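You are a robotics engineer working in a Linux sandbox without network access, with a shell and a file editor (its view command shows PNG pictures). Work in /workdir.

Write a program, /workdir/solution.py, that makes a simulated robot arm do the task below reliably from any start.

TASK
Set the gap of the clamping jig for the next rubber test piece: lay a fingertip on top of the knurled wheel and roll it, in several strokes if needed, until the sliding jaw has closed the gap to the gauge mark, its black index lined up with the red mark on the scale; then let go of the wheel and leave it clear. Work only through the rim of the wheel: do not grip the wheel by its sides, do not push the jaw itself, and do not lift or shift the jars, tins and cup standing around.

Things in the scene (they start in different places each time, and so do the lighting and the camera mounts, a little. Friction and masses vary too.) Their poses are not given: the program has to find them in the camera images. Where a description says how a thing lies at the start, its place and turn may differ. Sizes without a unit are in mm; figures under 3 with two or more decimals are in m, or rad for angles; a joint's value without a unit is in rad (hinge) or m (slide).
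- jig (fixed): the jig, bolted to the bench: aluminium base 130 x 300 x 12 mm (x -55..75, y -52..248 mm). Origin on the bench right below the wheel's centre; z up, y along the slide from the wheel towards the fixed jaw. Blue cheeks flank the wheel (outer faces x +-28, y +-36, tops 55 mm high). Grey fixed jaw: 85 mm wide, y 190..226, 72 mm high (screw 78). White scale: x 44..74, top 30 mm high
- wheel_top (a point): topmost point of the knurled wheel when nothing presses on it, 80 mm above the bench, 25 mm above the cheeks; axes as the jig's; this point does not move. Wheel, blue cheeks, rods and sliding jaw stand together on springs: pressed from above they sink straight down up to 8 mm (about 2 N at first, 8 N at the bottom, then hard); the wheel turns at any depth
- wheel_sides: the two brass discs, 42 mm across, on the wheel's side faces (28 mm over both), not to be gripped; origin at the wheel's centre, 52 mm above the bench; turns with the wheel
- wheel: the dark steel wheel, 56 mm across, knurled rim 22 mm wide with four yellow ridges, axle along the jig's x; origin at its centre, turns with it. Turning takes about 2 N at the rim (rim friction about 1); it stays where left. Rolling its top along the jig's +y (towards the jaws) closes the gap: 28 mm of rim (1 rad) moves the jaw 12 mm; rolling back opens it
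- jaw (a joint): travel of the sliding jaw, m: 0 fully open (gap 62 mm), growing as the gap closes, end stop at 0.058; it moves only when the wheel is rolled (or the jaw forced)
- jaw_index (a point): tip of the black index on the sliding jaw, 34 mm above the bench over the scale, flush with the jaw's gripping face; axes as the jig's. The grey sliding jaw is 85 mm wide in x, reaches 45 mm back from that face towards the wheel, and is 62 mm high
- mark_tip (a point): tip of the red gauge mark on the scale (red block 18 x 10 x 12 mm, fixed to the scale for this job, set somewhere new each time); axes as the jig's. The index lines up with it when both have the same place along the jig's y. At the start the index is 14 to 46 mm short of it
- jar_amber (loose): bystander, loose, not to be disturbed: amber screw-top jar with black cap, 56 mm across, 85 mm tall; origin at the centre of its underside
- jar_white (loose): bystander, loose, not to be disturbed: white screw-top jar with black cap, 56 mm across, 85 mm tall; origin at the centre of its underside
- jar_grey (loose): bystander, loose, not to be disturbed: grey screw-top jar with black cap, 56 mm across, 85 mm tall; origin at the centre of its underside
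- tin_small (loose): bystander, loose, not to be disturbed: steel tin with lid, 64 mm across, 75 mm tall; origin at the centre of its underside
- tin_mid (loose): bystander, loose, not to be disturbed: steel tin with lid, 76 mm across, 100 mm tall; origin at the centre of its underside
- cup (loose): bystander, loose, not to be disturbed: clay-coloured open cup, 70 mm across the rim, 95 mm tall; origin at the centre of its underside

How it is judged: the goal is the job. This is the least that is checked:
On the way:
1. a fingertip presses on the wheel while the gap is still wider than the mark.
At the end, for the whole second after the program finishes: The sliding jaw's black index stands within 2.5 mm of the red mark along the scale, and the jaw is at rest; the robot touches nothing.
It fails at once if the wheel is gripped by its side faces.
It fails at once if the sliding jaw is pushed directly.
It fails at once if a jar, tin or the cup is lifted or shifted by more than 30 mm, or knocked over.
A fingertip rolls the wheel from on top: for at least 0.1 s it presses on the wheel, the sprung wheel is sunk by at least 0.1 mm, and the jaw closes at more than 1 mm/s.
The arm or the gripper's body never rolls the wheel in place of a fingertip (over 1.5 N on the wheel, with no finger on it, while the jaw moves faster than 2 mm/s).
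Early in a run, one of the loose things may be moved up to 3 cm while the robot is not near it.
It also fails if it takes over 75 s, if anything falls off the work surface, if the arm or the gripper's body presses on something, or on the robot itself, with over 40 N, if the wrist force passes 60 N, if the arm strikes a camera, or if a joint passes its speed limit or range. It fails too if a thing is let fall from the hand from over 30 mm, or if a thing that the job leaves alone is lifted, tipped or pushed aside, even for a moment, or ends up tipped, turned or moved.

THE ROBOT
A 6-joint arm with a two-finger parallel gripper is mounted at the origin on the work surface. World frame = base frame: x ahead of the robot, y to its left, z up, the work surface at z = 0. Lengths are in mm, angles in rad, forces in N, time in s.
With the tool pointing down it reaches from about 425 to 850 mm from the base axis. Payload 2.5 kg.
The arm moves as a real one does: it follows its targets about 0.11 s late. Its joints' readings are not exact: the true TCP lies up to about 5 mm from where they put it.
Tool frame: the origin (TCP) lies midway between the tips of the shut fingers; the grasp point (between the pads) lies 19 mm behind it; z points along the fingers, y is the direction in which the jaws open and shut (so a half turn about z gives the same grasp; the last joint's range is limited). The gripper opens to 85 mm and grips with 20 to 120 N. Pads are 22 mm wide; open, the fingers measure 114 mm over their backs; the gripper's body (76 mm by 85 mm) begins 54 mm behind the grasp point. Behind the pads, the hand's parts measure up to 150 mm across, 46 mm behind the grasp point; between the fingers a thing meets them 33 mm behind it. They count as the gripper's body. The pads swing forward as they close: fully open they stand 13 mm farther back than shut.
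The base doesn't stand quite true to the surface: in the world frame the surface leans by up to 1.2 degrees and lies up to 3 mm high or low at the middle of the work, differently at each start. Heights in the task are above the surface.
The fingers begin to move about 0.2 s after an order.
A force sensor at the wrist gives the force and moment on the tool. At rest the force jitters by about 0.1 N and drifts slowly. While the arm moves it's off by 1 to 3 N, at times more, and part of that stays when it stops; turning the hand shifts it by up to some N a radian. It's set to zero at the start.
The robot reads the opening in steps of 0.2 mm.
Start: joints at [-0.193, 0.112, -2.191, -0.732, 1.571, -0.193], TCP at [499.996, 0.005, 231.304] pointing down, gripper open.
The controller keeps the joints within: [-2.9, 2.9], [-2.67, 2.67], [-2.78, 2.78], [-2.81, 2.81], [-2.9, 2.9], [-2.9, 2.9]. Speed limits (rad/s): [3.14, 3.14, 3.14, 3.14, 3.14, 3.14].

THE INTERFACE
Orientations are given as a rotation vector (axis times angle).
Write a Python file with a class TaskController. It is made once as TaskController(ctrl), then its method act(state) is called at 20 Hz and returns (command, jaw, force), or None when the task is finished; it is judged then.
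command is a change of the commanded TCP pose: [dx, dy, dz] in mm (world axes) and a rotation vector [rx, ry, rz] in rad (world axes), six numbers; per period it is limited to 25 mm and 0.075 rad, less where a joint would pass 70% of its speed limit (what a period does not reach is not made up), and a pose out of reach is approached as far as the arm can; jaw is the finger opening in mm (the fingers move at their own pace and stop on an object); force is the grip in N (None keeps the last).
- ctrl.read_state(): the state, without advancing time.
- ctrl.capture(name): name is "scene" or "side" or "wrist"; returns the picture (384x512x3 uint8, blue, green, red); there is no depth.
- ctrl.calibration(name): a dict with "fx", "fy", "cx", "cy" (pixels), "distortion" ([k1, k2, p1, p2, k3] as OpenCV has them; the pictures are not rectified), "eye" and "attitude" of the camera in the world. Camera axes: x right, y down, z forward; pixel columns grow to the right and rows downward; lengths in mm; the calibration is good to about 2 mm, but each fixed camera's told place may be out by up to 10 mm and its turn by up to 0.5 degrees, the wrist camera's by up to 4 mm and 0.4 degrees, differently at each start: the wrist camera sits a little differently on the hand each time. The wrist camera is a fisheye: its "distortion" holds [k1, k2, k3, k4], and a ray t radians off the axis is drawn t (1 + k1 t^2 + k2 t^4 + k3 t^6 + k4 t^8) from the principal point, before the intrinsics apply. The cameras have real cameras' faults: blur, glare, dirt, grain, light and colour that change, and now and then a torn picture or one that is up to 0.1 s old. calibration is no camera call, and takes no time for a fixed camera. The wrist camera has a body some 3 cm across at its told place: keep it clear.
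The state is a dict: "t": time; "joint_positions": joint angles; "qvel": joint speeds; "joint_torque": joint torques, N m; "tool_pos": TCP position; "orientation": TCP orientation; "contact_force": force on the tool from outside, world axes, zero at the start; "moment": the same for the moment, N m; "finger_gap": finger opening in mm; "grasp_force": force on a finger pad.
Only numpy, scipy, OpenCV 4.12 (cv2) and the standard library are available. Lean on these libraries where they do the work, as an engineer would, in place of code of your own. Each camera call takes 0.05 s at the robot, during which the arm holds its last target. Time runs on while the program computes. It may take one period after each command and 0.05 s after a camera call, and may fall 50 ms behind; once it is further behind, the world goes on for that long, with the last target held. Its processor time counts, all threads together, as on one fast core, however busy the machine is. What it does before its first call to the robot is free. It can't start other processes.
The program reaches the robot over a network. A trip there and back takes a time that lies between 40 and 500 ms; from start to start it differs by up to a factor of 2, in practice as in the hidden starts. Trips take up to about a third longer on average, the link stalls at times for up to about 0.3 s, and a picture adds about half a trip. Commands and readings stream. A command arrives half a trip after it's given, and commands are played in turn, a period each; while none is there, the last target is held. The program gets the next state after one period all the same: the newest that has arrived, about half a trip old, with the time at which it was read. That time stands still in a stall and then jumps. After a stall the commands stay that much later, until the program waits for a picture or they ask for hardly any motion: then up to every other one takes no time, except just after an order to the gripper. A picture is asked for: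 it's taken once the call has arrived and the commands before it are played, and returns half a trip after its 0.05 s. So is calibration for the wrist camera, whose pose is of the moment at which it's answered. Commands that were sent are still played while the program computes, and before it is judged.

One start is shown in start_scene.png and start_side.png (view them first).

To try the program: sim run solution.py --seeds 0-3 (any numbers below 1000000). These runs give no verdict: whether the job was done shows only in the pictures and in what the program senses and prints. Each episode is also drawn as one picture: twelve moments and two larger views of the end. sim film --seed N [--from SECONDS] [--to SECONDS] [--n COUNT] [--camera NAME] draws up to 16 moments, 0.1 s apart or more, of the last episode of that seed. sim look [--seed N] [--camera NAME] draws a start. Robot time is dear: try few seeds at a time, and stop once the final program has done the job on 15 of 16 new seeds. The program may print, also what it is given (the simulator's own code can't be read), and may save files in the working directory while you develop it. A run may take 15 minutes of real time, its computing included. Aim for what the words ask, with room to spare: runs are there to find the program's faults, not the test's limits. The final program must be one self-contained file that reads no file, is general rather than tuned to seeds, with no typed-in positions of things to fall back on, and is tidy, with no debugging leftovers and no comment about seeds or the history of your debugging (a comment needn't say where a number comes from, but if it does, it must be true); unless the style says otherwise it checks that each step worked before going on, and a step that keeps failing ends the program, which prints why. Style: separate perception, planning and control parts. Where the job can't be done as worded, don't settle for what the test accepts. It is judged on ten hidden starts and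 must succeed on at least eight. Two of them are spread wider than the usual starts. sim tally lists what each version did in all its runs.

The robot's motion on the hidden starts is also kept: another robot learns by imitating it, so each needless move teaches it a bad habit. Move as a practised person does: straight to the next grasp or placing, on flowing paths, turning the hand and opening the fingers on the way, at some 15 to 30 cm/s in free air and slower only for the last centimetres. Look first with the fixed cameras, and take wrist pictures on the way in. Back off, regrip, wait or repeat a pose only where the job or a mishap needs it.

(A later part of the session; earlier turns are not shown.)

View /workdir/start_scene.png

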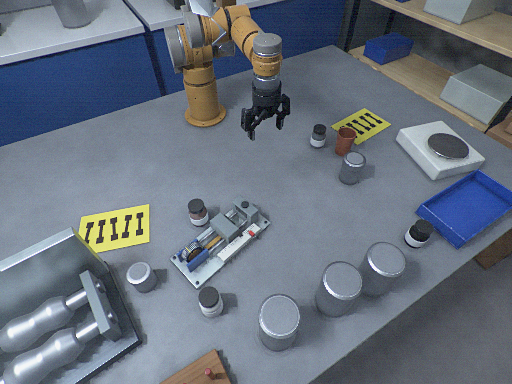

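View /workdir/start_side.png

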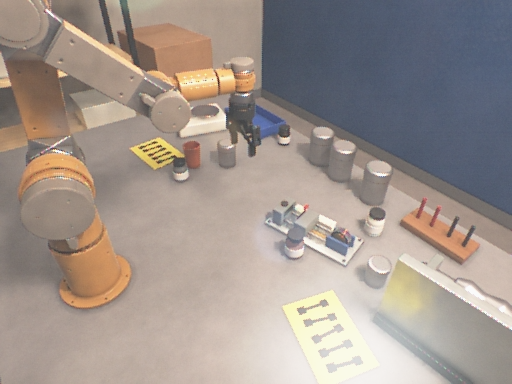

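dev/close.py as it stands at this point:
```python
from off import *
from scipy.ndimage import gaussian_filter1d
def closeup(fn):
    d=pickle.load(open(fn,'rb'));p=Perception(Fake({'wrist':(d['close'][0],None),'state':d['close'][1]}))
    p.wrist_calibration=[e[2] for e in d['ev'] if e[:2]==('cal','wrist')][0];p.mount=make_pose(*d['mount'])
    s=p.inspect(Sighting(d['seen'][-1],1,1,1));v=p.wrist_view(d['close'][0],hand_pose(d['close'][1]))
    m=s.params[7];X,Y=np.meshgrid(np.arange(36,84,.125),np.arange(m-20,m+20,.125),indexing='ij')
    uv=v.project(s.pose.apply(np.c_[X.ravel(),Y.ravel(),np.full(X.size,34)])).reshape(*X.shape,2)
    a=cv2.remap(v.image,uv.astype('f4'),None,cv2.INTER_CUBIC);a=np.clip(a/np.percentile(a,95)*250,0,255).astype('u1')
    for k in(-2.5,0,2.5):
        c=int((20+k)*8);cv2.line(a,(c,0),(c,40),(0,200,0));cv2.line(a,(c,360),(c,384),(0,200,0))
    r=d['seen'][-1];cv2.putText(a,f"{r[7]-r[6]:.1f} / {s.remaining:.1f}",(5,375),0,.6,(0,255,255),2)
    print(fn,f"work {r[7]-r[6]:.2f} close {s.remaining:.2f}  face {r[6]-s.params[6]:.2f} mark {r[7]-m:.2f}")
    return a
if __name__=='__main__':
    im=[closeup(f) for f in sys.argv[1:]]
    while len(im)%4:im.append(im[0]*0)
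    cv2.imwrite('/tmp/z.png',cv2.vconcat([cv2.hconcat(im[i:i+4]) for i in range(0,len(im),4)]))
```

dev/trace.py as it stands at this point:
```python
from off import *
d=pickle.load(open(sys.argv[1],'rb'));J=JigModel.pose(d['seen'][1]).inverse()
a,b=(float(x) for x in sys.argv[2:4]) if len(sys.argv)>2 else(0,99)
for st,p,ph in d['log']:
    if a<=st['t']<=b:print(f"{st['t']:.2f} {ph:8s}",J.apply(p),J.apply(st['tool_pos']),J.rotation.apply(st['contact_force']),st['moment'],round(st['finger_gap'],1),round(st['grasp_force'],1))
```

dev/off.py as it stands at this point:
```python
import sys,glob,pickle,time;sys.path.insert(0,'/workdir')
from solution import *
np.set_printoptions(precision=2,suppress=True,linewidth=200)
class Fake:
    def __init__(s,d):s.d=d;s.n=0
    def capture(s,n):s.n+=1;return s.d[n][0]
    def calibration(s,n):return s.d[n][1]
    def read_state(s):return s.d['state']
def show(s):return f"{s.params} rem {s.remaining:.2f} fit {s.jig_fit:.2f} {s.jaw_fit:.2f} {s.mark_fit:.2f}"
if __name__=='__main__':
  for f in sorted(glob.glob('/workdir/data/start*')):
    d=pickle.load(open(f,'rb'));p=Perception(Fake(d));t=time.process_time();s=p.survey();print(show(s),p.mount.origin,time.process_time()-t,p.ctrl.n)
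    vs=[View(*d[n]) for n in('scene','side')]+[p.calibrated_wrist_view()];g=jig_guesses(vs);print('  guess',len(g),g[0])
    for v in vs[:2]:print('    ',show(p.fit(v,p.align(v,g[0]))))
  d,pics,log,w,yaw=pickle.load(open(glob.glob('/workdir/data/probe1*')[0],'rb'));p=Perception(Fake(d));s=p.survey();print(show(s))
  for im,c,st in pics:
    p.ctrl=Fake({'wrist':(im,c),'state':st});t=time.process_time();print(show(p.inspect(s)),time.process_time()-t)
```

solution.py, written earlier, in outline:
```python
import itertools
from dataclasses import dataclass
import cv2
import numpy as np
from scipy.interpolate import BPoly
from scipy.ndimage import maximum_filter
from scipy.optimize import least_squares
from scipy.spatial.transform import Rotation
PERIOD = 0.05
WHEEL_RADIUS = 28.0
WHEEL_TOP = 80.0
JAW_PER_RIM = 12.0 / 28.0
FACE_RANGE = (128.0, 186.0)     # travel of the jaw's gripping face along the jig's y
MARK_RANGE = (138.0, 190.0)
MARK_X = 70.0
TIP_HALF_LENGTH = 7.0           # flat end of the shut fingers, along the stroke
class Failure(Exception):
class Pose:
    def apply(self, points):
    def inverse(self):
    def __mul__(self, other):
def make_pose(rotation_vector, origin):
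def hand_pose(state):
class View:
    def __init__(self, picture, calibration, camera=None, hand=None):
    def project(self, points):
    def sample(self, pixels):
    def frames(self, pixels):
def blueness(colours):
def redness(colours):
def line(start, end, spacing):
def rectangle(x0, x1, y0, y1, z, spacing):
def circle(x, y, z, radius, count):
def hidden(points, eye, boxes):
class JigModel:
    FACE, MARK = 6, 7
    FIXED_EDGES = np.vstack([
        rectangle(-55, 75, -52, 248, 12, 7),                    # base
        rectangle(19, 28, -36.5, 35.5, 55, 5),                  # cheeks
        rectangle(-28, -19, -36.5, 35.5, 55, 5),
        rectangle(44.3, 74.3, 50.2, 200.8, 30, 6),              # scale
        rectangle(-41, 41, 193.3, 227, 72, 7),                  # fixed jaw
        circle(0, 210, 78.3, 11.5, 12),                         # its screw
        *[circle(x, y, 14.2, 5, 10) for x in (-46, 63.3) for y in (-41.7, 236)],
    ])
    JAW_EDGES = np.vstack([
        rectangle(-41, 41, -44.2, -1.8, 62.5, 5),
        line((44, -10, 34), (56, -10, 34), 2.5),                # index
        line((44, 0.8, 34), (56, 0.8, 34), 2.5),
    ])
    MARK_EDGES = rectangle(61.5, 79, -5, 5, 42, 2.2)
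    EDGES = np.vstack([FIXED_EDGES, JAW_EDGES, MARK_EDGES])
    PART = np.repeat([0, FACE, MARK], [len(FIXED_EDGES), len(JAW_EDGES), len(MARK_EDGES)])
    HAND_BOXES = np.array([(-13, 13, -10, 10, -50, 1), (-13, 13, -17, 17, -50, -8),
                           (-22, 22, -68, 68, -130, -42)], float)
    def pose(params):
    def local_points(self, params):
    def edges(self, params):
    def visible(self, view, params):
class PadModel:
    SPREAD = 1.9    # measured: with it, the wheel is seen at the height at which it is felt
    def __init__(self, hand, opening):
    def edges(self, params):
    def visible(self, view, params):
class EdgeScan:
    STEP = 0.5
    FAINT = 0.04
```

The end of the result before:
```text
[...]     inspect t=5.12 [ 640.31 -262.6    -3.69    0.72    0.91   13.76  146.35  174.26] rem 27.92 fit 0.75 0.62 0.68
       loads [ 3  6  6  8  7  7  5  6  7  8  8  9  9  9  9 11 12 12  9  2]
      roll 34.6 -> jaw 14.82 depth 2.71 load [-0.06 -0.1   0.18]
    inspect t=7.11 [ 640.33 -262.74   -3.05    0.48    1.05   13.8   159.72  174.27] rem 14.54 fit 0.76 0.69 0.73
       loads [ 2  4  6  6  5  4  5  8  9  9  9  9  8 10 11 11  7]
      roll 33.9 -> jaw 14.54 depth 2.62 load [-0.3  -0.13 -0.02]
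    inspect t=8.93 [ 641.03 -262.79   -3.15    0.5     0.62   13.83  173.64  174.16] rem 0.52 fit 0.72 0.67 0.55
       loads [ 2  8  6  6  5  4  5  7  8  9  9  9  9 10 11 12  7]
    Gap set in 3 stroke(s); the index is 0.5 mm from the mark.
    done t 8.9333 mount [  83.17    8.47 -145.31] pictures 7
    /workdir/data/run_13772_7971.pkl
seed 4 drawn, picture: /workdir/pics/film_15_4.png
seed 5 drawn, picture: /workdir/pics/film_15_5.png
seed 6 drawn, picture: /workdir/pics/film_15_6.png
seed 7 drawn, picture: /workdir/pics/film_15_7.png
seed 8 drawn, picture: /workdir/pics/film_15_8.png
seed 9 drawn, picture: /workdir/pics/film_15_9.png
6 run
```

```bash
cd /workdir; python3 dev/close.py data/run_137*; python3 dev/trace.py data/run_13766_6427.pkl 3.2 8.7 | cut -c1-82;  python3 dev/trace.py data/run_13759_6429.pkl 2.2 3.8| cut -c1-82; python3 -c "import matplotlib"
```

View /tmp/z.png

```text
data/run_13757_6428.pkl work 0.55 close -0.05  face -0.45 mark 0.15
data/run_13759_6426.pkl work 0.89 close 0.52  face -0.91 mark -0.54
data/run_13759_6429.pkl work -0.48 close 0.75  face 1.25 mark 0.01
data/run_13766_6427.pkl work 0.93 close 0.85  face -0.88 mark -0.80
data/run_13772_7971.pkl work 0.52 close -0.34  face -0.59 mark 0.27
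data/run_13773_7842.pkl work 0.99 close 0.74  face -0.28 mark -0.02
3.21 press    [ -0.01 -16.86  75.33] [  0.29 -16.94  75.78] [-2.25  0.22  3.58] [0
3.26 press    [ -0.01 -16.86  75.15] [  0.29 -16.93  75.82] [-2.18  0.05  3.48] [0
3.30 press    [ -0.   -16.86  74.91] [  0.28 -16.93  75.8 ] [-2.19  0.15  3.73] [0
3.33 press    [ -0.   -16.86  74.67] [  0.27 -16.94  75.79] [-2.03  0.22  3.69] [0
3.41 press    [ -0.   -16.86  74.48] [  0.3  -16.93  75.81] [-2.22  0.22  3.87] [0
3.46 roll     [  0.   -16.86  74.41] [  0.31 -16.93  75.67] [-2.53  0.22  5.13] [0
3.51 roll     [  0.   -16.32  74.6 ] [  0.39 -16.93  75.59] [-4.1   0.28  6.79] [0
3.55 roll     [  0.   -14.8   75.09] [  0.43 -16.99  75.49] [-4.95 -0.1   8.03] [0
3.60 roll     [  0.   -12.43  75.67] [  0.47 -17.12  75.39] [-5.51 -0.27  8.85] [0
3.66 roll     [ 0.   -9.36 76.1 ] [  0.48 -17.14  75.36] [-5.85 -0.68  8.96] [0.29
3.71 roll     [ 0.   -5.81 76.2 ] [  0.45 -17.03  75.38] [-5.6  -2.52  9.02] [-0.0
3.75 roll     [ 0.   -1.97 76.2 ] [  0.41 -16.86  75.44] [-5.03 -4.79  8.56] [-0.5
3.80 roll     [ 0.    1.97 76.2 ] [  0.37 -16.03  75.62] [-4.98 -7.28 10.5 ] [-0.9
3.84 roll     [ 0.    5.81 76.2 ] [  0.5  -14.15  76.12] [-7.79 -7.39 13.63] [-0.7
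3.89 roll     [ 0.    9.36 76.1 ] [  0.63 -10.78  76.7 ] [-11.71  -7.16  17.29] [-
3.95 leave    [ 0.   12.43 75.67] [ 0.64 -5.82 77.08] [-14.63  -5.09  20.17] [0.21
3.97 leave    [-0.01 12.39 76.9 ] [ 0.6  -4.28 77.11] [-13.68  -4.52  19.7 ] [0.31
3.97 leave    [-0.03 11.83 80.15] [ 0.6  -4.28 77.11] [-13.68  -4.52  19.7 ] [0.31
3.97 leave    [-0.05  9.67 84.38] [ 0.6  -4.28 77.11] [-13.68  -4.52  19.7 ] [0.31
3.97 leave    [-0.06  5.37 88.02] [ 0.6  -4.28 77.11] [-13.68  -4.52  19.7 ] [0.31
4.21 leave    [-0.05 -0.13 90.28] [ 0.39 12.01 76.67] [-2.16  0.01  6.03] [ 0.05  
4.25 leave    [-0.04 -5.68 91.42] [ 0.43 12.04 76.65] [-2.75 -0.49  6.54] [ 0.06  
4.30 leave    [ -0.02 -10.43  91.87] [ 0.4  12.13 76.61] [-2.19 -0.44  6.56] [ 0.0
4.35 leave    [ -0.01 -13.73  91.99] [ 0.19 12.15 76.71] [ 1.38 -0.1   4.4 ] [-0.1
4.39 look     [  0.   -14.97  92.  ] [-0.47 12.24 77.46] [2.02 0.67 1.25] [-0.08 -
4.46 look     [  0.   -14.97  92.  ] [-1.36 11.09 81.07] [-0.38  1.69 -1.21] [ 0.1
4.51 look     [  0.   -14.97  92.  ] [-0.61  7.26 85.54] [ 0.3   1.51 -0.17] [ 0.0
4.56 look     [  0.   -14.97  92.  ] [ 0.49  1.94 89.56] [-0.38  1.6   0.14] [ 0.0
4.61 press    [  0.   -14.97  92.  ] [ 0.83 -3.8  91.64] [0.44 0.56 0.69] [ 0.  0.
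4.92 press    [ -0.03 -15.62  91.99] [ -0.18 -15.21  91.57] [0.16 0.51 0.17] [ 0.0
4.97 press    [ -0.1  -16.93  91.  ] [ -0.2  -15.23  91.53] [-0.05  0.44  0.03] [ 
5.02 press    [ -0.1  -17.35  88.48] [ -0.2  -15.12  91.57] [ 0.13  0.72 -0.06] [ 
5.08 press    [ -0.08 -17.49  85.45] [ -0.13 -15.21  91.72] [-0.13  0.78 -0.04] [ 
5.12 press    [ -0.06 -17.53  82.26] [ -0.12 -15.4   91.74] [ 0.15  0.94 -0.08] [ 
5.17 press    [ -0.04 -17.55  79.23] [  0.06 -16.35  91.3 ] [-0.07  0.71  0.49] [-
5.22 press    [ -0.02 -17.56  76.68] [  0.41 -16.98  89.97] [0.37 0.38 0.28] [-0. 
5.28 press    [ -0.01 -17.56  74.91] [  0.53 -17.18  87.45] [0.28 0.31 1.03] [-0. 
5.32 roll     [  0.   -17.56  74.25] [  0.29 -17.31  84.54] [0.17 0.46 0.34] [ 0.0
5.35 roll     [  0.   -17.    74.47] [ -0.01 -17.38  82.01] [-0.5  -0.07 -0.52] [-
5.42 roll     [  0.   -15.43  75.02] [ -0.42 -17.43  77.14] [-1.34  1.49  4.67] [ 
5.47 roll     [  0.   -12.96  75.68] [ -0.21 -17.55  75.75] [-2.69  0.27  4.65] [0
5.53 roll     [ 0.   -9.78 76.18] [  0.02 -17.88  75.  ] [-7.3  -1.22  9.96] [0.37
5.58 roll     [ 0.   -6.06 76.32] [  0.01 -17.93  74.93] [-7.51 -1.75 10.4 ] [0.25
5.61 roll     [ 0.   -2.05 76.32] [ -0.01 -17.85  75.  ] [-7.33 -3.09  9.56] [-0.0
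5.67 roll     [ 0.    2.05 76.32] [ -0.11 -17.3   75.14] [-6.13 -7.55  9.94] [-0.9
5.72 roll     [ 0.    6.06 76.32] [  0.06 -15.19  75.77] [-9.5  -8.34 13.87] [-0.7
5.77 roll     [ 0.    9.78 76.18] [  0.2  -12.42  76.35] [-13.58  -8.47  18.13] [-
5.82 leave    [ 0.   12.96 75.68] [ 0.29 -8.26 76.86] [-17.8   -7.48  22.88] [0.11
5.87 leave    [-0.01 12.97 76.99] [ 0.19 -3.35 77.03] [-17.94  -4.59  22.67] [0.53
5.92 leave    [-0.04 13.01 80.46] [ 0.29  2.1  77.21] [-12.88  -3.55  16.12] [ 0.3
5.97 leave    [-0.07 13.13 85.36] [ 0.28  5.43 77.26] [-10.77  -2.71  12.8 ] [ 0.2
6.03 leave    [-0.1  13.42 90.97] [ 0.08  9.96 76.97] [-6.06  0.07  8.64] [ 0.27  
6.07 leave    [-0.11 13.98 96.56] [-0.2  11.55 76.87] [-0.59  0.53  4.14] [-0.05  
6.12 leave    [ -0.1   14.92 101.36] [-0.99 11.8  78.16] [ 1.11 -0.09 -0.27] [-0.0
6.17 leave    [ -0.05  16.41 104.46] [-1.9  12.2  81.46] [-0.17  0.77 -1.75] [ 0.0
6.22 look     [  0.    17.56 105.  ] [-1.96 12.57 85.85] [-0.04  0.87 -0.84] [0.03
6.27 look     [  0.    17.56 105.  ] [-1.   13.05 92.61] [-0.22 -0.42 -0.39] [-0.0
6.32 look     [  0.    17.56 105.  ] [ 0.12 14.01 99.13] [-0.24 -0.42  0.78] [-0.0
6.36 look     [  0.    17.56 105.  ] [  0.81  15.15 103.27] [-0.63 -0.25  0.99] [-
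6.42 press    [  0.    17.56 105.  ] [  1.15  16.79 106.06] [0.55 0.7  1.  ] [ 0.0
6.67 press    [ -0.    17.18 105.  ] [ -0.22  17.46 104.98] [ 0.1   0.27 -0.28] [ 
6.73 press    [ -0.02  16.08 105.  ] [ -0.06  17.48 105.2 ] [0.06 0.72 0.12] [ 0. 
6.78 press    [ -0.03  14.37 105.  ] [  0.04  17.47 105.32] [0.32 0.43 0.29] [ 0.0
6.83 press    [ -0.06  12.12 104.98] [ -0.18  17.47 105.04] [ 0.17  0.63 -0.14] [0
6.88 press    [ -0.09   9.43 104.89] [ -0.13  17.45 105.1 ] [ 0.25  0.86 -0.13] [ 
6.93 press    [ -0.12   6.4  104.61] [  0.16  16.58 105.29] [0.47 1.58 0.66] [ 0.0
6.98 press    [ -0.15   3.2  103.79] [  0.2   14.6  105.06] [1.04 0.94 0.07] [ 0.0
7.03 press    [ -0.16   0.45 101.72] [ -0.11  12.09 104.56] [ 0.01  0.69 -0.03] [ 
7.08 press    [-0.15 -1.04 98.49] [ -0.36   9.18 104.08] [ 0.02  0.63 -0.57] [ 0.0
7.12 press    [-0.13 -1.69 94.97] [ -0.33   7.02 103.97] [ 0.22  0.5  -0.73] [ 0.0
7.18 press    [-0.11 -1.97 91.5 ] [  0.42   3.   104.04] [0.37 0.29 0.63] [ 0.  0.
7.22 press    [-0.09 -2.1  88.19] [  0.9    1.33 103.39] [ 0.38 -0.05  0.96] [-0.0
7.28 press    [-0.06 -2.16 85.14] [  0.89  -0.85 100.04] [0.32 0.09 0.97] [-0.03 -
7.33 press    [-0.04 -2.18 82.45] [ 0.2  -1.75 95.17] [0.39 0.76 0.24] [0.01 0.01 
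7.38 press    [-0.02 -2.19 80.2 ] [-0.18 -1.97 91.74] [-0.18 -0.08 -0.36] [ 0.01  
7.43 press    [-0.01 -2.19 78.49] [-0.36 -2.06 87.51] [-0.17  0.46 -0.36] [0.01 0.
7.48 press    [-0.   -2.2  77.39] [-0.36 -2.04 84.43] [-0.32  0.15  0.09] [0.01 0.
7.53 roll     [ 0.   -2.2  77.01] [-0.33 -2.04 82.2 ] [ 0.07  0.4  -0.04] [ 0.01 -
7.58 roll     [ 0.   -1.95 77.01] [-0.31 -2.07 79.96] [-0.2   0.28  0.03] [0.02 0.
7.63 roll     [ 0.   -1.33 77.01] [-0.03 -2.08 78.47] [-2.61  0.46  3.34] [0.19 0.
7.67 roll     [ 0.   -0.47 77.01] [-0.05 -2.08 77.79] [-2.57  0.44  3.28] [0.18 0.
7.73 roll     [ 0.    0.47 77.01] [ 0.12 -2.09 77.57] [-6.41  0.13  6.7 ] [0.47 1.
7.78 roll     [ 0.    1.33 77.01] [ 0.13 -2.09 77.51] [-7.09  0.11  8.05] [0.51 1.
7.83 roll     [ 0.    1.95 77.01] [ 0.12 -2.07 77.52] [-6.72 -0.55  7.64] [0.39 1.
7.88 leave    [ 0.    2.2  77.01] [ 0.1  -1.97 77.56] [-5.89 -1.78  6.9 ] [ 0.05  
7.93 leave    [-0.01  2.2  78.21] [ 0.06 -1.32 77.56] [-5.46 -1.5   6.77] [-0.03  
7.98 leave    [-0.03  2.2  81.38] [ 0.03 -0.46 77.57] [-4.59 -1.26  6.48] [-0.07  
8.03 leave    [-0.06  2.21 85.87] [ 0.02  0.04 77.58] [-3.81 -1.35  6.42] [-0.1   
8.08 leave    [-0.09  2.22 91.01] [ 0.02  0.36 77.58] [-3.52 -1.5   5.86] [-0.11  
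8.13 leave    [-0.11  2.22 96.15] [-0.19  0.49 77.78] [ 1.04 -1.21  1.16] [-0.36 -
8.18 leave    [ -0.1    2.22 100.63] [-0.74  0.74 79.38] [ 1.23 -0.53  0.03] [-0.1
8.23 leave    [ -0.07   2.21 103.8 ] [-1.58  1.24 82.5 ] [ 0.26  0.68 -0.67] [0.04
8.28 look     [  0.    2.2 105. ] [-1.64  1.56 86.58] [-0.49  0.9  -0.82] [0.03 0.
8.32 look     [  0.    2.2 105. ] [-0.96  1.67 91.73] [ 0.07  1.07 -0.14] [ 0.01 -
8.36 look     [  0.    2.2 105. ] [-0.13  1.81 96.88] [-0.3   0.9   0.35] [ 0.02  
8.43 look     [  0.    2.2 105. ] [  0.81   2.01 103.77] [-0.55  0.33  0.81] [ 0.0
8.47 press    [  0.    2.2 105. ] [  0.98   2.06 105.37] [-0.53  0.55  0.95] [ 0.0
2.23 press    [  0.01 -17.25  84.96] [  0.23 -17.38  97.23] [-0.23 -0.76  0.16] [-
2.27 press    [  0.01 -17.34  81.86] [  0.26 -17.36  94.39] [-0.76  0.06  0.18] [ 
2.32 press    [  0.   -17.41  79.17] [  0.33 -17.42  90.9 ] [-0.18  0.28 -0.26] [ 
2.37 press    [  0.   -17.48  77.04] [  0.36 -17.5   87.39] [-0.04  0.49 -0.21] [ 
2.42 press    [  0.   -17.52  75.65] [  0.27 -17.61  84.01] [-0.06  0.33  0.05] [-
2.47 press    [  0.   -17.53  75.14] [  0.18 -17.65  81.16] [0.2  0.17 0.01] [-0. 
2.52 press    [  0.   -17.53  75.14] [  0.32 -17.68  78.86] [-1.06  1.06  4.5 ] [ 
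2.57 press    [  0.   -17.53  75.14] [  0.41 -17.77  77.15] [-2.1  -0.4   4.41] [0
2.62 roll     [  0.   -17.53  75.14] [  0.79 -17.87  76.49] [-8.6  -0.45 15.88] [0
2.67 roll     [  0.   -16.97  75.36] [  0.93 -17.86  76.34] [-11.26  -0.48  18.78]
2.72 roll     [  0.   -15.4   75.91] [  0.94 -17.87  76.34] [-11.34  -0.47  18.77]
2.77 roll     [  0.   -12.94  76.56] [  0.93 -17.87  76.36] [-11.11  -0.63  18.3 ]
2.83 roll     [-0.   -9.76 77.06] [  0.91 -17.82  76.37] [-10.91  -1.56  18.21] [0
2.87 roll     [ 0.   -6.05 77.2 ] [  0.86 -17.69  76.46] [-9.87 -3.23 16.94] [-0.1
2.91 roll     [ 0.   -2.05 77.2 ] [  0.7  -17.45  76.68] [-7.24 -6.62 13.27] [-0.9
2.96 roll     [-0.    2.05 77.2 ] [  0.64 -16.43  77.07] [-5.99 -9.71 12.8 ] [-1.4
3.02 roll     [-0.    6.05 77.2 ] [  0.8  -13.13  77.88] [-10.65  -9.88  19.17] [-
3.05 leave    [ 0.    9.76 77.06] [  0.87 -10.76  78.25] [-12.84  -9.25  22.74] [-
3.12 leave    [ 0.    9.74 78.24] [ 0.82 -4.63 78.61] [-15.1   -5.72  26.8 ] [-0.2
3.17 leave    [ 0.    9.15 81.32] [ 0.78  0.77 78.58] [-12.55  -4.24  23.94] [-0.2
3.22 leave    [ 0.01  6.8  85.18] [ 0.82  4.12 78.47] [-11.61  -3.43  22.9 ] [-0.2
3.27 leave    [ 0.01  2.42 88.31] [ 0.66  7.28 78.49] [-6.73 -1.5  15.31] [-0.15  
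3.32 leave    [ 0.01 -2.92 90.25] [ 0.23  8.42 79.01] [ 1.23 -1.15  1.17] [-0.24 -
3.37 leave    [ 0.   -8.22 91.29] [-0.33  8.46 81.01] [0.22 0.6  0.23] [ 0.09 -0.0
3.42 leave    [  0.   -12.75  91.78] [-0.18  6.44 84.35] [-0.57  1.23 -0.01] [ 0.0
3.45 leave    [  0.   -15.89  91.96] [ 0.34  3.65 86.86] [0.16 0.35 1.29] [ 0.02 -
3.52 look     [  0.   -17.07  92.  ] [ 0.88 -2.97 90.45] [-0.03  0.03  1.08] [ 0.0
3.56 look     [  0.   -17.07  92.  ] [ 0.83 -7.43 91.51] [-0.4   0.82  0.17] [-0.0
3.62 look     [  0.   -17.07  92.  ] [  0.52 -12.71  91.98] [-0.25 -0.45 -0.04] [-
3.67 look     [  0.   -17.07  92.  ] [  0.27 -15.7   91.95] [-0.34 -0.79 -0.35] [-
3.72 press    [  0.   -17.07  92.  ] [  0.08 -17.02  91.82] [ 0.01 -0.71 -0.36] [-
Traceback (most recent call last):
  File "<string>", line 1, in <module>
    import matplotlib
ModuleNotFoundError: No module named 'matplotlib'
```

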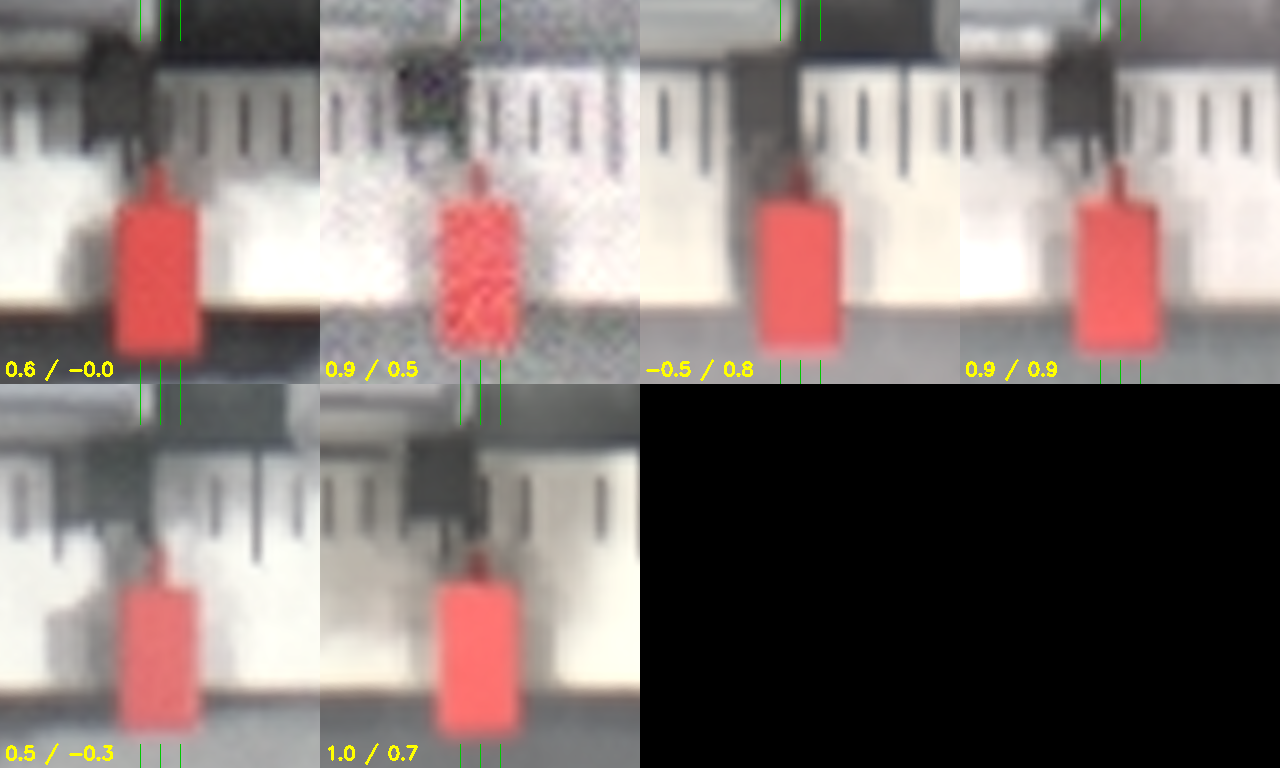

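```bash
cd /workdir/dev; cat > gba.py <<'E'
from off import *
import solution as S
def load():
    out=[]
    for fn in sorted(glob.glob('/workdir/data/run_*')):
        d=pickle.load(open(fn,'rb'));ev=d['ev'];cal=[e[2] for e in ev if e[:2]==('cal','wrist')][0]
        pics=[];last=None
        for i,e in enumerate(ev):
            if e[0]=='st':last=e[2]
            if e[:2]==('cap','wrist'):pics.append((e[2],last if not pics else ev[i+1][2]))
        if '13591' in fn:pics=pics[:2]+pics[4:]
        seen=d['seen']
        if len(seen)!=len(pics):print(fn,len(seen),len(pics));continue
        if d['close']:pics.append(d['close']);seen=seen+[seen[-1]]
        out.append((fn,cal,make_pose(*d['mount']),pics,seen))
    return out
D0=dict(bx0=-55,bx1=75,by0=-52,by1=248,bz=12,ci=19,co=28,cy0=-36,cy1=36,cz=55,sx0=44,sx1=74,sy0=50,sy1=200,sz=30,fx=41,fy0=192,fy1=225,fz=72,jx=41,jb=-44,jf=-1.5,jz=62,mx0=61.5,mx1=79.5,mw=5,mz=42,
 ox0=-46,ox1=63,oy0=-42,oy1=236,oz=14,orad=5,ky=209,kz=78,kr=11.5,i0=-9,i1=0,iz=36,F=0,K1=0,CX=0,CY=0)
def build(D):
    g=type('o',(),D);E=[];L=[];Pt=[]
    def ln(a,b,n,l,p=0):
        a=np.array(a,float);b=np.array(b,float);u=(np.arange(n)+1)/(n+1);E.append(np.c_[a+u[:,None]*(b-a),np.tile((b-a)/np.linalg.norm(b-a),(n,1))]);L.extend([l]*n);Pt.extend([p]*n)
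    def rc(x0,x1,y0,y1,z,nx,ny,l,p=0):
        for j,y in enumerate((y0,y1)):ln((x0,y,z),(x1,y,z),nx,f'{l}_y{j}',p)
        for j,x in enumerate((x0,x1)):ln((x,y0,z),(x,y1,z),ny,f'{l}_x{j}',p)
    def cc(x,y,z,r,n,l):E.append(circle(x,y,z,r,n));L.extend([l]*n);Pt.extend([0]*n)
    rc(g.bx0,g.bx1,g.by0,g.by1,g.bz,18,42,'base');rc(g.ci,g.co,g.cy0,g.cy1,g.cz,2,14,'c+');rc(-g.co,-g.ci,g.cy0,g.cy1,g.cz,2,14,'c-');rc(g.sx0,g.sx1,g.sy0,g.sy1,g.sz,6,25,'scale');rc(-g.fx,g.fx,g.fy0,g.fy1,g.fz,11,5,'fix')
    cc(0,g.ky,g.kz,g.kr,12,'knob')
    for i,x in enumerate((g.ox0,g.ox1)):
        for j,y in enumerate((g.oy0,g.oy1)):cc(x,y,g.oz,g.orad,10,f'bolt{i}{j}')
    rc(-g.jx,g.jx,g.jb,g.jf,g.jz,16,8,'jaw',6);ln((44,g.i0,g.iz),(54,g.i0,g.iz),4,'i0',6);ln((44,g.i1,g.iz),(54,g.i1,g.iz),4,'i1',6)
    rc(g.mx0,g.mx1,-g.mw,g.mw,g.mz,7,4,'mark',7)
    m=JigModel();m.EDGES=np.vstack(E);m.PART=np.array(Pt);m.L=np.array(L);return m
def mkview(im,cal,mount,st,D):
    c=dict(cal);c['fx']*=1+D['F']/100;c['fy']*=1+D['F']/100;c['cx']+=D['CX'];c['cy']+=D['CY'];c['distortion']=c['distortion']+[D['K1']/100,0,0,0]
    h=hand_pose(st);return View(im,c,h*mount,h)
if __name__=='__main__':
  runs=load();items=[[im,cal,mount,st,s.copy(),ri,k==len(pics)-1] for ri,(fn,cal,mount,pics,seen) in enumerate(runs) for k,((im,st),s) in enumerate(zip(pics,seen))]
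  D=dict(D0);print(len(items))
  def step(free,reach,report=False):
    m=build(D);ms=[];
    for k in free:
        d=dict(D);d[k]+=.1;ms.append((build(d),d))
    H=np.eye(len(free))*.3;b=.3*np.array([D0[k]-D[k] for k in free]);back=[];R=[]
    for it in items:
        im,cal,mount,st,p=it[:5];v=mkview(im,cal,mount,st,D)
        p,_=refine(v,m,p,(9,9,9,3,3,3,9,9),(reach,reach));it[4]=p
        sc=EdgeScan(v,m,p,reach);o,f=sc.nearest_edges();P,T=m.edges(p);uv=v.project(P[sc.used]);al=v.project((P+.5*T)[sc.used])-uv;al/=np.linalg.norm(al,axis=1)[:,None];n=al[:,::-1]*(-1,1)
        G=np.array([(((mkview(im,cal,mount,st,d) if k in('F','K1','CX','CY') else v).project(mm.edges(p)[0][sc.used])-uv)*n).sum(1)/.1 for k,(mm,d) in zip(free,ms)]).T
        w=f/(1+(o/.4)**2);J=sc.jacobian;A=np.linalg.inv((J.T*w)@J+1e-3*np.eye(8));B=(J.T*w)@G
        H+=(G.T*w)@G-B.T@A@B;b+=(G.T*w)@o-B.T@A@((J.T*w)@o);back.append((A@((J.T*w)@o),A@B))
        r=np.full(len(m.L),np.nan);r[sc.used]=np.where(f,o,np.nan);R.append(r)
    x=np.linalg.solve(H,b)
    for k,dx in zip(free,x):D[k]+=dx
    for it,(a,B) in zip(items,back):it[4]=it[4]+a-B@x
    R=np.array(R);print(round(np.nanmedian(abs(R)),3),{k:round(float(D[k]),2) for k in free})
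    if report:
        for l in dict.fromkeys(m.L):
            r=R[:,m.L==l];pm=np.nanmedian(r,1);print(f"{l:10s} found {np.mean(~np.isnan(r)):.2f} med {np.nanmedian(pm):5.2f} sd {np.nanstd(pm):.2f} mad {np.nanmedian(abs(r)):.2f}")
  import warnings;warnings.simplefilter('ignore')
  fr='ci sy0 sy1 fx fy0 fy1 jx jb mx0 mx1 mw ox0 ox1 oy0 oy1 oz orad ky kr i0 i1 iz F K1 CX CY'.split()
  for i in range(8):step(fr,2)
  fr+='bx0 bx1 by0 co cy0 cy1 sx0 sx1 sz fz jz mz kz'.split()
  for i in range(8):step(fr,2,i==7)
  for it in items:print(it[5],it[4],round(it[4][7]-it[4][6],2),'closeup'*it[6])
  pickle.dump(D,open('D.pkl','wb'))
E
OMP_NUM_THREADS=1 python3 gba.py
```

```text
52
0.375 {'ci': 19.08, 'sy0': 50.29, 'sy1': 200.64, 'fx': 40.94, 'fy0': 192.02, 'fy1': 225.48, 'jx': 41.0, 'jb': -44.36, 'mx0': 61.56, 'mx1': 79.35, 'mw': 4.73, 'ox0': -45.84, 'ox1': 63.35, 'oy0': -41.51, 'oy1': 235.97, 'oz': 14.19, 'orad': 4.81, 'ky': 209.13, 'kr': 11.61, 'i0': -9.31, 'i1': 0.09, 'iz': 36.06, 'F': -0.99, 'K1': 0.24, 'CX': 0.47, 'CY': 0.25}
0.341 {'ci': 19.13, 'sy0': 50.41, 'sy1': 200.89, 'fx': 40.91, 'fy0': 191.89, 'fy1': 225.72, 'jx': 41.02, 'jb': -44.52, 'mx0': 61.58, 'mx1': 79.25, 'mw': 4.57, 'ox0': -45.72, 'ox1': 63.51, 'oy0': -41.29, 'oy1': 236.02, 'oz': 14.29, 'orad': 4.75, 'ky': 209.11, 'kr': 11.69, 'i0': -9.39, 'i1': 0.25, 'iz': 36.0, 'F': -1.65, 'K1': 0.4, 'CX': 0.78, 'CY': 0.39}
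0.332 {'ci': 19.17, 'sy0': 50.45, 'sy1': 200.95, 'fx': 40.88, 'fy0': 191.68, 'fy1': 225.82, 'jx': 41.02, 'jb': -44.62, 'mx0': 61.58, 'mx1': 79.17, 'mw': 4.51, 'ox0': -45.56, 'ox1': 63.61, 'oy0': -41.16, 'oy1': 236.02, 'oz': 14.39, 'orad': 4.72, 'ky': 208.99, 'kr': 11.74, 'i0': -9.51, 'i1': 0.36, 'iz': 35.96, 'F': -2.21, 'K1': 0.54, 'CX': 0.93, 'CY': 0.44}
0.328 {'ci': 19.2, 'sy0': 50.48, 'sy1': 200.96, 'fx': 40.86, 'fy0': 191.48, 'fy1': 225.88, 'jx': 41.01, 'jb': -44.68, 'mx0': 61.56, 'mx1': 79.12, 'mw': 4.49, 'ox0': -45.44, 'ox1': 63.66, 'oy0': -41.08, 'oy1': 236.0, 'oz': 14.49, 'orad': 4.71, 'ky': 208.87, 'kr': 11.77, 'i0': -9.62, 'i1': 0.43, 'iz': 35.91, 'F': -2.63, 'K1': 0.64, 'CX': 0.99, 'CY': 0.43}
0.328 {'ci': 19.22, 'sy0': 50.49, 'sy1': 200.96, 'fx': 40.84, 'fy0': 191.32, 'fy1': 225.93, 'jx': 41.01, 'jb': -44.73, 'mx0': 61.54, 'mx1': 79.08, 'mw': 4.49, 'ox0': -45.37, 'ox1': 63.69, 'oy0': -41.02, 'oy1': 235.99, 'oz': 14.57, 'orad': 4.7, 'ky': 208.79, 'kr': 11.8, 'i0': -9.78, 'i1': 0.44, 'iz': 35.93, 'F': -2.94, 'K1': 0.72, 'CX': 1.0, 'CY': 0.41}
0.329 {'ci': 19.23, 'sy0': 50.48, 'sy1': 200.96, 'fx': 40.83, 'fy0': 191.19, 'fy1': 225.94, 'jx': 41.02, 'jb': -44.77, 'mx0': 61.53, 'mx1': 79.05, 'mw': 4.49, 'ox0': -45.33, 'ox1': 63.72, 'oy0': -40.99, 'oy1': 235.98, 'oz': 14.64, 'orad': 4.7, 'ky': 208.72, 'kr': 11.83, 'i0': -9.94, 'i1': 0.43, 'iz': 35.96, 'F': -3.18, 'K1': 0.78, 'CX': 1.0, 'CY': 0.42}
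0.329 {'ci': 19.23, 'sy0': 50.48, 'sy1': 200.96, 'fx': 40.82, 'fy0': 191.09, 'fy1': 225.95, 'jx': 41.02, 'jb': -44.81, 'mx0': 61.52, 'mx1': 79.03, 'mw': 4.49, 'ox0': -45.3, 'ox1': 63.73, 'oy0': -40.97, 'oy1': 235.97, 'oz': 14.67, 'orad': 4.7, 'ky': 208.67, 'kr': 11.86, 'i0': -10.08, 'i1': 0.44, 'iz': 35.97, 'F': -3.33, 'K1': 0.8, 'CX': 1.0, 'CY': 0.43}
0.328 {'ci': 19.24, 'sy0': 50.47, 'sy1': 200.95, 'fx': 40.81, 'fy0': 191.0, 'fy1': 225.95, 'jx': 41.01, 'jb': -44.83, 'mx0': 61.52, 'mx1': 79.02, 'mw': 4.49, 'ox0': -45.3, 'ox1': 63.74, 'oy0': -40.96, 'oy1': 235.96, 'oz': 14.7, 'orad': 4.7, 'ky': 208.62, 'kr': 11.88, 'i0': -10.16, 'i1': 0.46, 'iz': 35.96, 'F': -3.43, 'K1': 0.81, 'CX': 0.99, 'CY': 0.41}
0.329 {'ci': 19.14, 'sy0': 50.32, 'sy1': 200.73, 'fx': 40.84, 'fy0': 190.95, 'fy1': 225.99, 'jx': 41.03, 'jb': -44.83, 'mx0': 61.53, 'mx1': 79.18, 'mw': 4.51, 'ox0': -45.24, 'ox1': 63.57, 'oy0': -40.87, 'oy1': 235.94, 'oz': 14.58, 'orad': 4.68, 'ky': 208.56, 'kr': 11.93, 'i0': -10.18, 'i1': 0.5, 'iz': 36.25, 'F': -2.02, 'K1': 0.41, 'CX': 0.36, 'CY': 0.1, 'bx0': -54.62, 'bx1': 74.71, 'by0': -51.77, 'co': 27.69, 'cy0': -36.1, 'cy1': 35.84, 'sx0': 44.15, 'sx1': 74.37, 'sz': 30.48, 'fz': 72.16, 'jz': 62.45, 'mz': 41.1, 'kz': 78.28}
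0.286 {'ci': 19.08, 'sy0': 50.23, 'sy1': 200.68, 'fx': 40.84, 'fy0': 190.95, 'fy1': 226.03, 'jx': 41.04, 'jb': -44.82, 'mx0': 61.53, 'mx1': 79.22, 'mw': 4.52, 'ox0': -45.25, 'ox1': 63.46, 'oy0': -40.85, 'oy1': 235.94, 'oz': 14.5, 'orad': 4.67, 'ky': 208.55, 'kr': 11.97, 'i0': -10.14, 'i1': 0.58, 'iz': 36.39, 'F': -1.21, 'K1': 0.21, 'CX': 0.44, 'CY': -0.2, 'bx0': -54.42, 'bx1': 74.53, 'by0': -51.66, 'co': 27.54, 'cy0': -36.18, 'cy1': 35.74, 'sx0': 44.2, 'sx1': 74.49, 'sz': 30.67, 'fz': 72.22, 'jz': 62.74, 'mz': 40.94, 'kz': 78.39}
0.27 {'ci': 19.03, 'sy0': 50.22, 'sy1': 200.68, 'fx': 40.82, 'fy0': 190.97, 'fy1': 226.06, 'jx': 41.03, 'jb': -44.79, 'mx0': 61.53, 'mx1': 79.24, 'mw': 4.52, 'ox0': -45.26, 'ox1': 63.41, 'oy0': -40.86, 'oy1': 235.95, 'oz': 14.48, 'orad': 4.66, 'ky': 208.6, 'kr': 11.99, 'i0': -10.15, 'i1': 0.58, 'iz': 36.58, 'F': -0.82, 'K1': 0.16, 'CX': 0.64, 'CY': -0.33, 'bx0': -54.31, 'bx1': 74.42, 'by0': -51.63, 'co': 27.46, 'cy0': -36.22, 'cy1': 35.71, 'sx0': 44.23, 'sx1': 74.53, 'sz': 30.77, 'fz': 72.23, 'jz': 62.96, 'mz': 40.93, 'kz': 78.4}
0.26 {'ci': 18.99, 'sy0': 50.2, 'sy1': 200.68, 'fx': 40.8, 'fy0': 191.0, 'fy1': 226.1, 'jx': 41.03, 'jb': -44.77, 'mx0': 61.52, 'mx1': 79.26, 'mw': 4.52, 'ox0': -45.26, 'ox1': 63.38, 'oy0': -40.86, 'oy1': 235.96, 'oz': 14.47, 'orad': 4.66, 'ky': 208.64, 'kr': 12.02, 'i0': -10.19, 'i1': 0.58, 'iz': 36.71, 'F': -0.61, 'K1': 0.17, 'CX': 0.88, 'CY': -0.37, 'bx0': -54.22, 'bx1': 74.36, 'by0': -51.63, 'co': 27.42, 'cy0': -36.25, 'cy1': 35.68, 'sx0': 44.25, 'sx1': 74.54, 'sz': 30.83, 'fz': 72.21, 'jz': 63.09, 'mz': 40.98, 'kz': 78.35}
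0.256 {'ci': 18.97, 'sy0': 50.2, 'sy1': 200.7, 'fx': 40.78, 'fy0': 191.02, 'fy1': 226.12, 'jx': 41.02, 'jb': -44.76, 'mx0': 61.52, 'mx1': 79.27, 'mw': 4.51, 'ox0': -45.25, 'ox1': 63.38, 'oy0': -40.87, 'oy1': 235.96, 'oz': 14.48, 'orad': 4.66, 'ky': 208.67, 'kr': 12.05, 'i0': -10.2, 'i1': 0.57, 'iz': 36.76, 'F': -0.51, 'K1': 0.2, 'CX': 1.09, 'CY': -0.39, 'bx0': -54.15, 'bx1': 74.33, 'by0': -51.63, 'co': 27.4, 'cy0': -36.26, 'cy1': 35.69, 'sx0': 44.26, 'sx1': 74.56, 'sz': 30.88, 'fz': 72.19, 'jz': 63.14, 'mz': 40.96, 'kz': 78.3}
0.25 {'ci': 18.95, 'sy0': 50.18, 'sy1': 200.69, 'fx': 40.77, 'fy0': 191.04, 'fy1': 226.14, 'jx': 41.02, 'jb': -44.75, 'mx0': 61.51, 'mx1': 79.27, 'mw': 4.51, 'ox0': -45.22, 'ox1': 63.38, 'oy0': -40.87, 'oy1': 235.95, 'oz': 14.51, 'orad': 4.66, 'ky': 208.68, 'kr': 12.07, 'i0': -10.19, 'i1': 0.58, 'iz': 36.8, 'F': -0.46, 'K1': 0.24, 'CX': 1.28, 'CY': -0.39, 'bx0': -54.09, 'bx1': 74.3, 'by0': -51.63, 'co': 27.38, 'cy0': -36.26, 'cy1': 35.68, 'sx0': 44.27, 'sx1': 74.57, 'sz': 30.95, 'fz': 72.18, 'jz': 63.19, 'mz': 40.96, 'kz': 78.28}
0.247 {'ci': 18.94, 'sy0': 50.17, 'sy1': 200.7, 'fx': 40.77, 'fy0': 191.06, 'fy1': 226.16, 'jx': 41.02, 'jb': -44.75, 'mx0': 61.5, 'mx1': 79.27, 'mw': 4.52, 'ox0': -45.21, 'ox1': 63.38, 'oy0': -40.87, 'oy1': 235.95, 'oz': 14.53, 'orad': 4.66, 'ky': 208.7, 'kr': 12.09, 'i0': -10.22, 'i1': 0.57, 'iz': 36.83, 'F': -0.45, 'K1': 0.27, 'CX': 1.4, 'CY': -0.36, 'bx0': -54.05, 'bx1': 74.29, 'by0': -51.63, 'co': 27.37, 'cy0': -36.26, 'cy1': 35.68, 'sx0': 44.27, 'sx1': 74.57, 'sz': 30.98, 'fz': 72.15, 'jz': 63.21, 'mz': 40.93, 'kz': 78.24}
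0.248 {'ci': 18.93, 'sy0': 50.17, 'sy1': 200.7, 'fx': 40.77, 'fy0': 191.07, 'fy1': 226.18, 'jx': 41.02, 'jb': -44.75, 'mx0': 61.5, 'mx1': 79.28, 'mw': 4.52, 'ox0': -45.21, 'ox1': 63.38, 'oy0': -40.87, 'oy1': 235.95, 'oz': 14.54, 'orad': 4.66, 'ky': 208.71, 'kr': 12.1, 'i0': -10.23, 'i1': 0.57, 'iz': 36.85, 'F': -0.41, 'K1': 0.28, 'CX': 1.44, 'CY': -0.33, 'bx0': -54.04, 'bx1': 74.28, 'by0': -51.63, 'co': 27.37, 'cy0': -36.27, 'cy1': 35.68, 'sx0': 44.27, 'sx1': 74.57, 'sz': 31.01, 'fz': 72.15, 'jz': 63.24, 'mz': 40.95, 'kz': 78.22}
base_y0    found 0.81 med -0.02 sd 0.24 mad 0.22
base_y1    found 0.46 med  0.11 sd 0.53 mad 0.28
base_x0    found 0.36 med -0.02 sd 0.38 mad 0.28
base_x1    found 0.76 med -0.01 sd 0.20 mad 0.22
c+_y0      found 0.98 med -0.01 sd 0.50 mad 0.28
c+_y1      found 0.97 med  0.04 sd 0.49 mad 0.31
c+_x0      found 0.92 med -0.05 sd 0.21 mad 0.24
c+_x1      found 0.98 med -0.02 sd 0.23 mad 0.18
c-_y0      found 0.61 med  0.01 sd 0.53 mad 0.41
c-_y1      found 0.71 med -0.08 sd 0.53 mad 0.22
c-_x0      found 0.49 med  0.12 sd 0.36 mad 0.22
c-_x1      found 0.26 med -0.34 sd 1.00 mad 0.66
scale_y0   found 0.98 med  0.01 sd 0.25 mad 0.14
scale_y1   found 0.87 med  0.00 sd 0.25 mad 0.14
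scale_x0   found 0.89 med -0.03 sd 0.22 mad 0.28
scale_x1   found 0.88 med  0.00 sd 0.17 mad 0.12
fix_y0     found 0.89 med  0.04 sd 0.45 mad 0.41
fix_y1     found 0.85 med -0.02 sd 0.41 mad 0.38
fix_x0     found 0.70 med -0.11 sd 0.67 mad 0.54
fix_x1     found 0.92 med -0.02 sd 0.62 mad 0.34
knob       found 0.92 med  0.06 sd 0.32 mad 0.45
bolt00     found 0.43 med -0.07 sd 0.61 mad 0.21
bolt01     found 0.10 med -0.14 sd 0.10 mad 0.24
bolt10     found 1.00 med  0.01 sd 0.13 mad 0.16
bolt11     found 0.98 med  0.09 sd 0.41 mad 0.23
jaw_y0     found 0.85 med -0.00 sd 0.41 mad 0.28
jaw_y1     found 0.92 med  0.02 sd 0.57 mad 0.32
jaw_x0     found 0.46 med  0.02 sd 0.54 mad 0.39
jaw_x1     found 0.86 med -0.01 sd 0.72 mad 0.50
i0         found 0.89 med  0.13 sd 0.71 mad 0.46
i1         found 0.93 med -0.06 sd 0.67 mad 0.35
mark_y0    found 0.85 med -0.04 sd 0.39 mad 0.12
mark_y1    found 0.96 med  0.03 sd 0.24 mad 0.15
mark_x0    found 0.93 med  0.01 sd 0.49 mad 0.32
mark_x1    found 0.99 med  0.05 sd 0.36 mad 0.25
0 [ 541.43 -187.82  -12.19    0.53    0.09    3.62  140.9   165.25] 24.35 
0 [ 544.15 -186.47   -8.64    1.2    -0.07    3.75  140.8   167.93] 27.13 
0 [ 542.22 -189.    -10.99    0.61   -0.      3.65  139.63  170.48] 30.85 closeup
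1 [ 534.48 -198.48  -11.09    0.71    0.35  -21.76  137.23  169.71] 32.48 
1 [ 538.44 -196.57   -8.88    1.81    0.5   -21.79  138.38  171.  ] 32.62 
1 [ 535.43 -198.38   -9.55    1.25    0.46  -21.81  140.4   174.82] 34.42 closeup
2 [543.67 -84.99  -8.33   0.74   1.57  22.77 130.11 166.1 ] 35.99 
2 [544.36 -84.98  -6.44   1.56   1.58  22.88 130.76 166.85] 36.09 
2 [543.16 -87.73  -8.52   1.24   1.9   22.81 130.87 170.67] 39.8 closeup
3 [ 541.43 -187.82  -12.19    0.53    0.09    3.62  140.9   165.25] 24.35 
3 [ 544.21 -186.45   -8.64    1.21   -0.12    3.74  140.76  167.88] 27.12 
3 [ 543.91 -186.54   -9.03    1.27    0.15    3.79  152.22  168.07] 15.85 
3 [ 543.93 -187.01   -9.24    1.2    -0.11    3.71  165.91  167.64] 1.72 
3 [ 542.17 -188.83  -10.5     0.52    0.22    3.67  165.54  169.83] 4.29 closeup
4 [499.22 -99.8   -3.68   0.66   0.87 -11.72 140.99 164.79] 23.79 
4 [ 501.93 -100.63   -1.18    1.5     0.81  -11.61  141.91  166.56] 24.65 
4 [ 500.98 -100.44   -1.89    1.56    1.12  -11.54  154.37  166.52] 12.15 
4 [ 500.74 -100.5    -1.62    1.36    1.01  -11.62  164.68  166.03] 1.35 
4 [ 498.95 -102.28   -3.8     1.15    0.56  -11.68  164.97  169.33] 4.36 closeup
5 [616.45 -70.97  -2.83   1.05   1.92  -6.7  133.08 168.94] 35.86 
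5 [621.21 -72.19   1.62   0.98   0.34  -6.89 133.35 170.05] 36.7 
5 [618.   -71.4   -0.74   1.09   0.81  -6.88 152.54 170.27] 17.74 
5 [617.8  -71.92  -0.2    1.03   1.44  -6.81 167.45 170.4 ] 2.95 
5 [616.01 -73.72  -0.53   0.68   2.57  -6.92 168.23 169.18] 0.95 closeup
6 [440.73 -28.33   0.58   0.99   1.19 -14.56 129.38 173.82] 44.44 
6 [443.76 -29.38   0.39   1.73   0.5  -14.61 128.85 174.11] 45.27 
6 [443.22 -29.36   0.49   1.79   0.44 -14.47 140.17 174.18] 34.01 
6 [443.34 -29.47   0.36   1.78   0.36 -14.49 156.5  174.29] 17.79 
6 [442.98 -29.98   0.53   1.69   0.39 -14.47 172.07 173.71] 1.64 
6 [441.86 -32.12   0.37   0.72   0.73 -14.52 172.11 172.98] 0.87 closeup
7 [ 571.07 -149.69   -0.99    0.45    1.28  -21.73  136.88  165.27] 28.39 
7 [ 574.12 -150.41    2.47    0.25    0.62  -21.85  136.58  166.18] 29.6 
7 [ 573.   -150.      1.74    0.34    1.04  -21.75  149.72  166.5 ] 16.78 
7 [ 573.27 -150.58    1.66    0.25    1.03  -21.8   162.9   166.6 ] 3.7 
7 [ 573.23 -150.26    1.75    0.33    0.91  -21.82  163.63  166.42] 2.79 
7 [ 573.19 -150.1     2.03    0.21    1.17  -21.81  163.5   166.39] 2.88 
7 [ 572.38 -149.82    1.39    0.19    1.21  -21.8   163.74  166.39] 2.65 
7 [ 573.43 -150.18    2.07    0.18    0.83  -21.81  163.87  166.16] 2.29 
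7 [ 570.92 -151.65    1.58    0.4     2.57  -22.01  164.2   169.75] 5.55 closeup
8 [ 639.31 -263.93   -4.81    0.17    0.83   13.88  131.16  173.96] 42.8 
8 [ 640.5  -260.28   -1.87    1.21    0.89   13.78  132.46  173.62] 41.15 
8 [ 640.52 -261.23   -1.15    0.98    1.18   13.76  145.54  174.21] 28.67 
8 [ 640.46 -261.33   -1.      0.88    1.15   13.74  159.24  174.18] 14.94 
8 [ 640.71 -261.23   -0.6     0.75    1.16   13.79  172.93  174.  ] 1.07 
8 [ 639.   -262.11   -3.29    0.49    0.78   13.78  173.8   172.9 ] -0.9 closeup
9 [ 617.77 -115.14   -4.63    0.95    0.96   14.37  136.22  165.08] 28.86 
9 [ 619.58 -112.19   -1.71    0.65    0.6    14.34  135.84  166.43] 30.59 
9 [ 619.22 -112.53   -2.3     0.75    0.84   14.28  150.94  166.89] 15.95 
9 [ 619.   -113.29   -3.23    1.22    0.89   14.25  164.1   167.05] 2.96 
9 [ 619.22 -112.93   -2.54    0.93    0.79   14.29  163.66  166.69] 3.03 
9 [ 619.16 -112.67   -2.66    0.93    0.82   14.32  163.86  166.75] 2.89 
9 [ 616.45 -115.09   -1.89    0.84    2.22   14.12  164.99  170.21] 5.23 closeup
```

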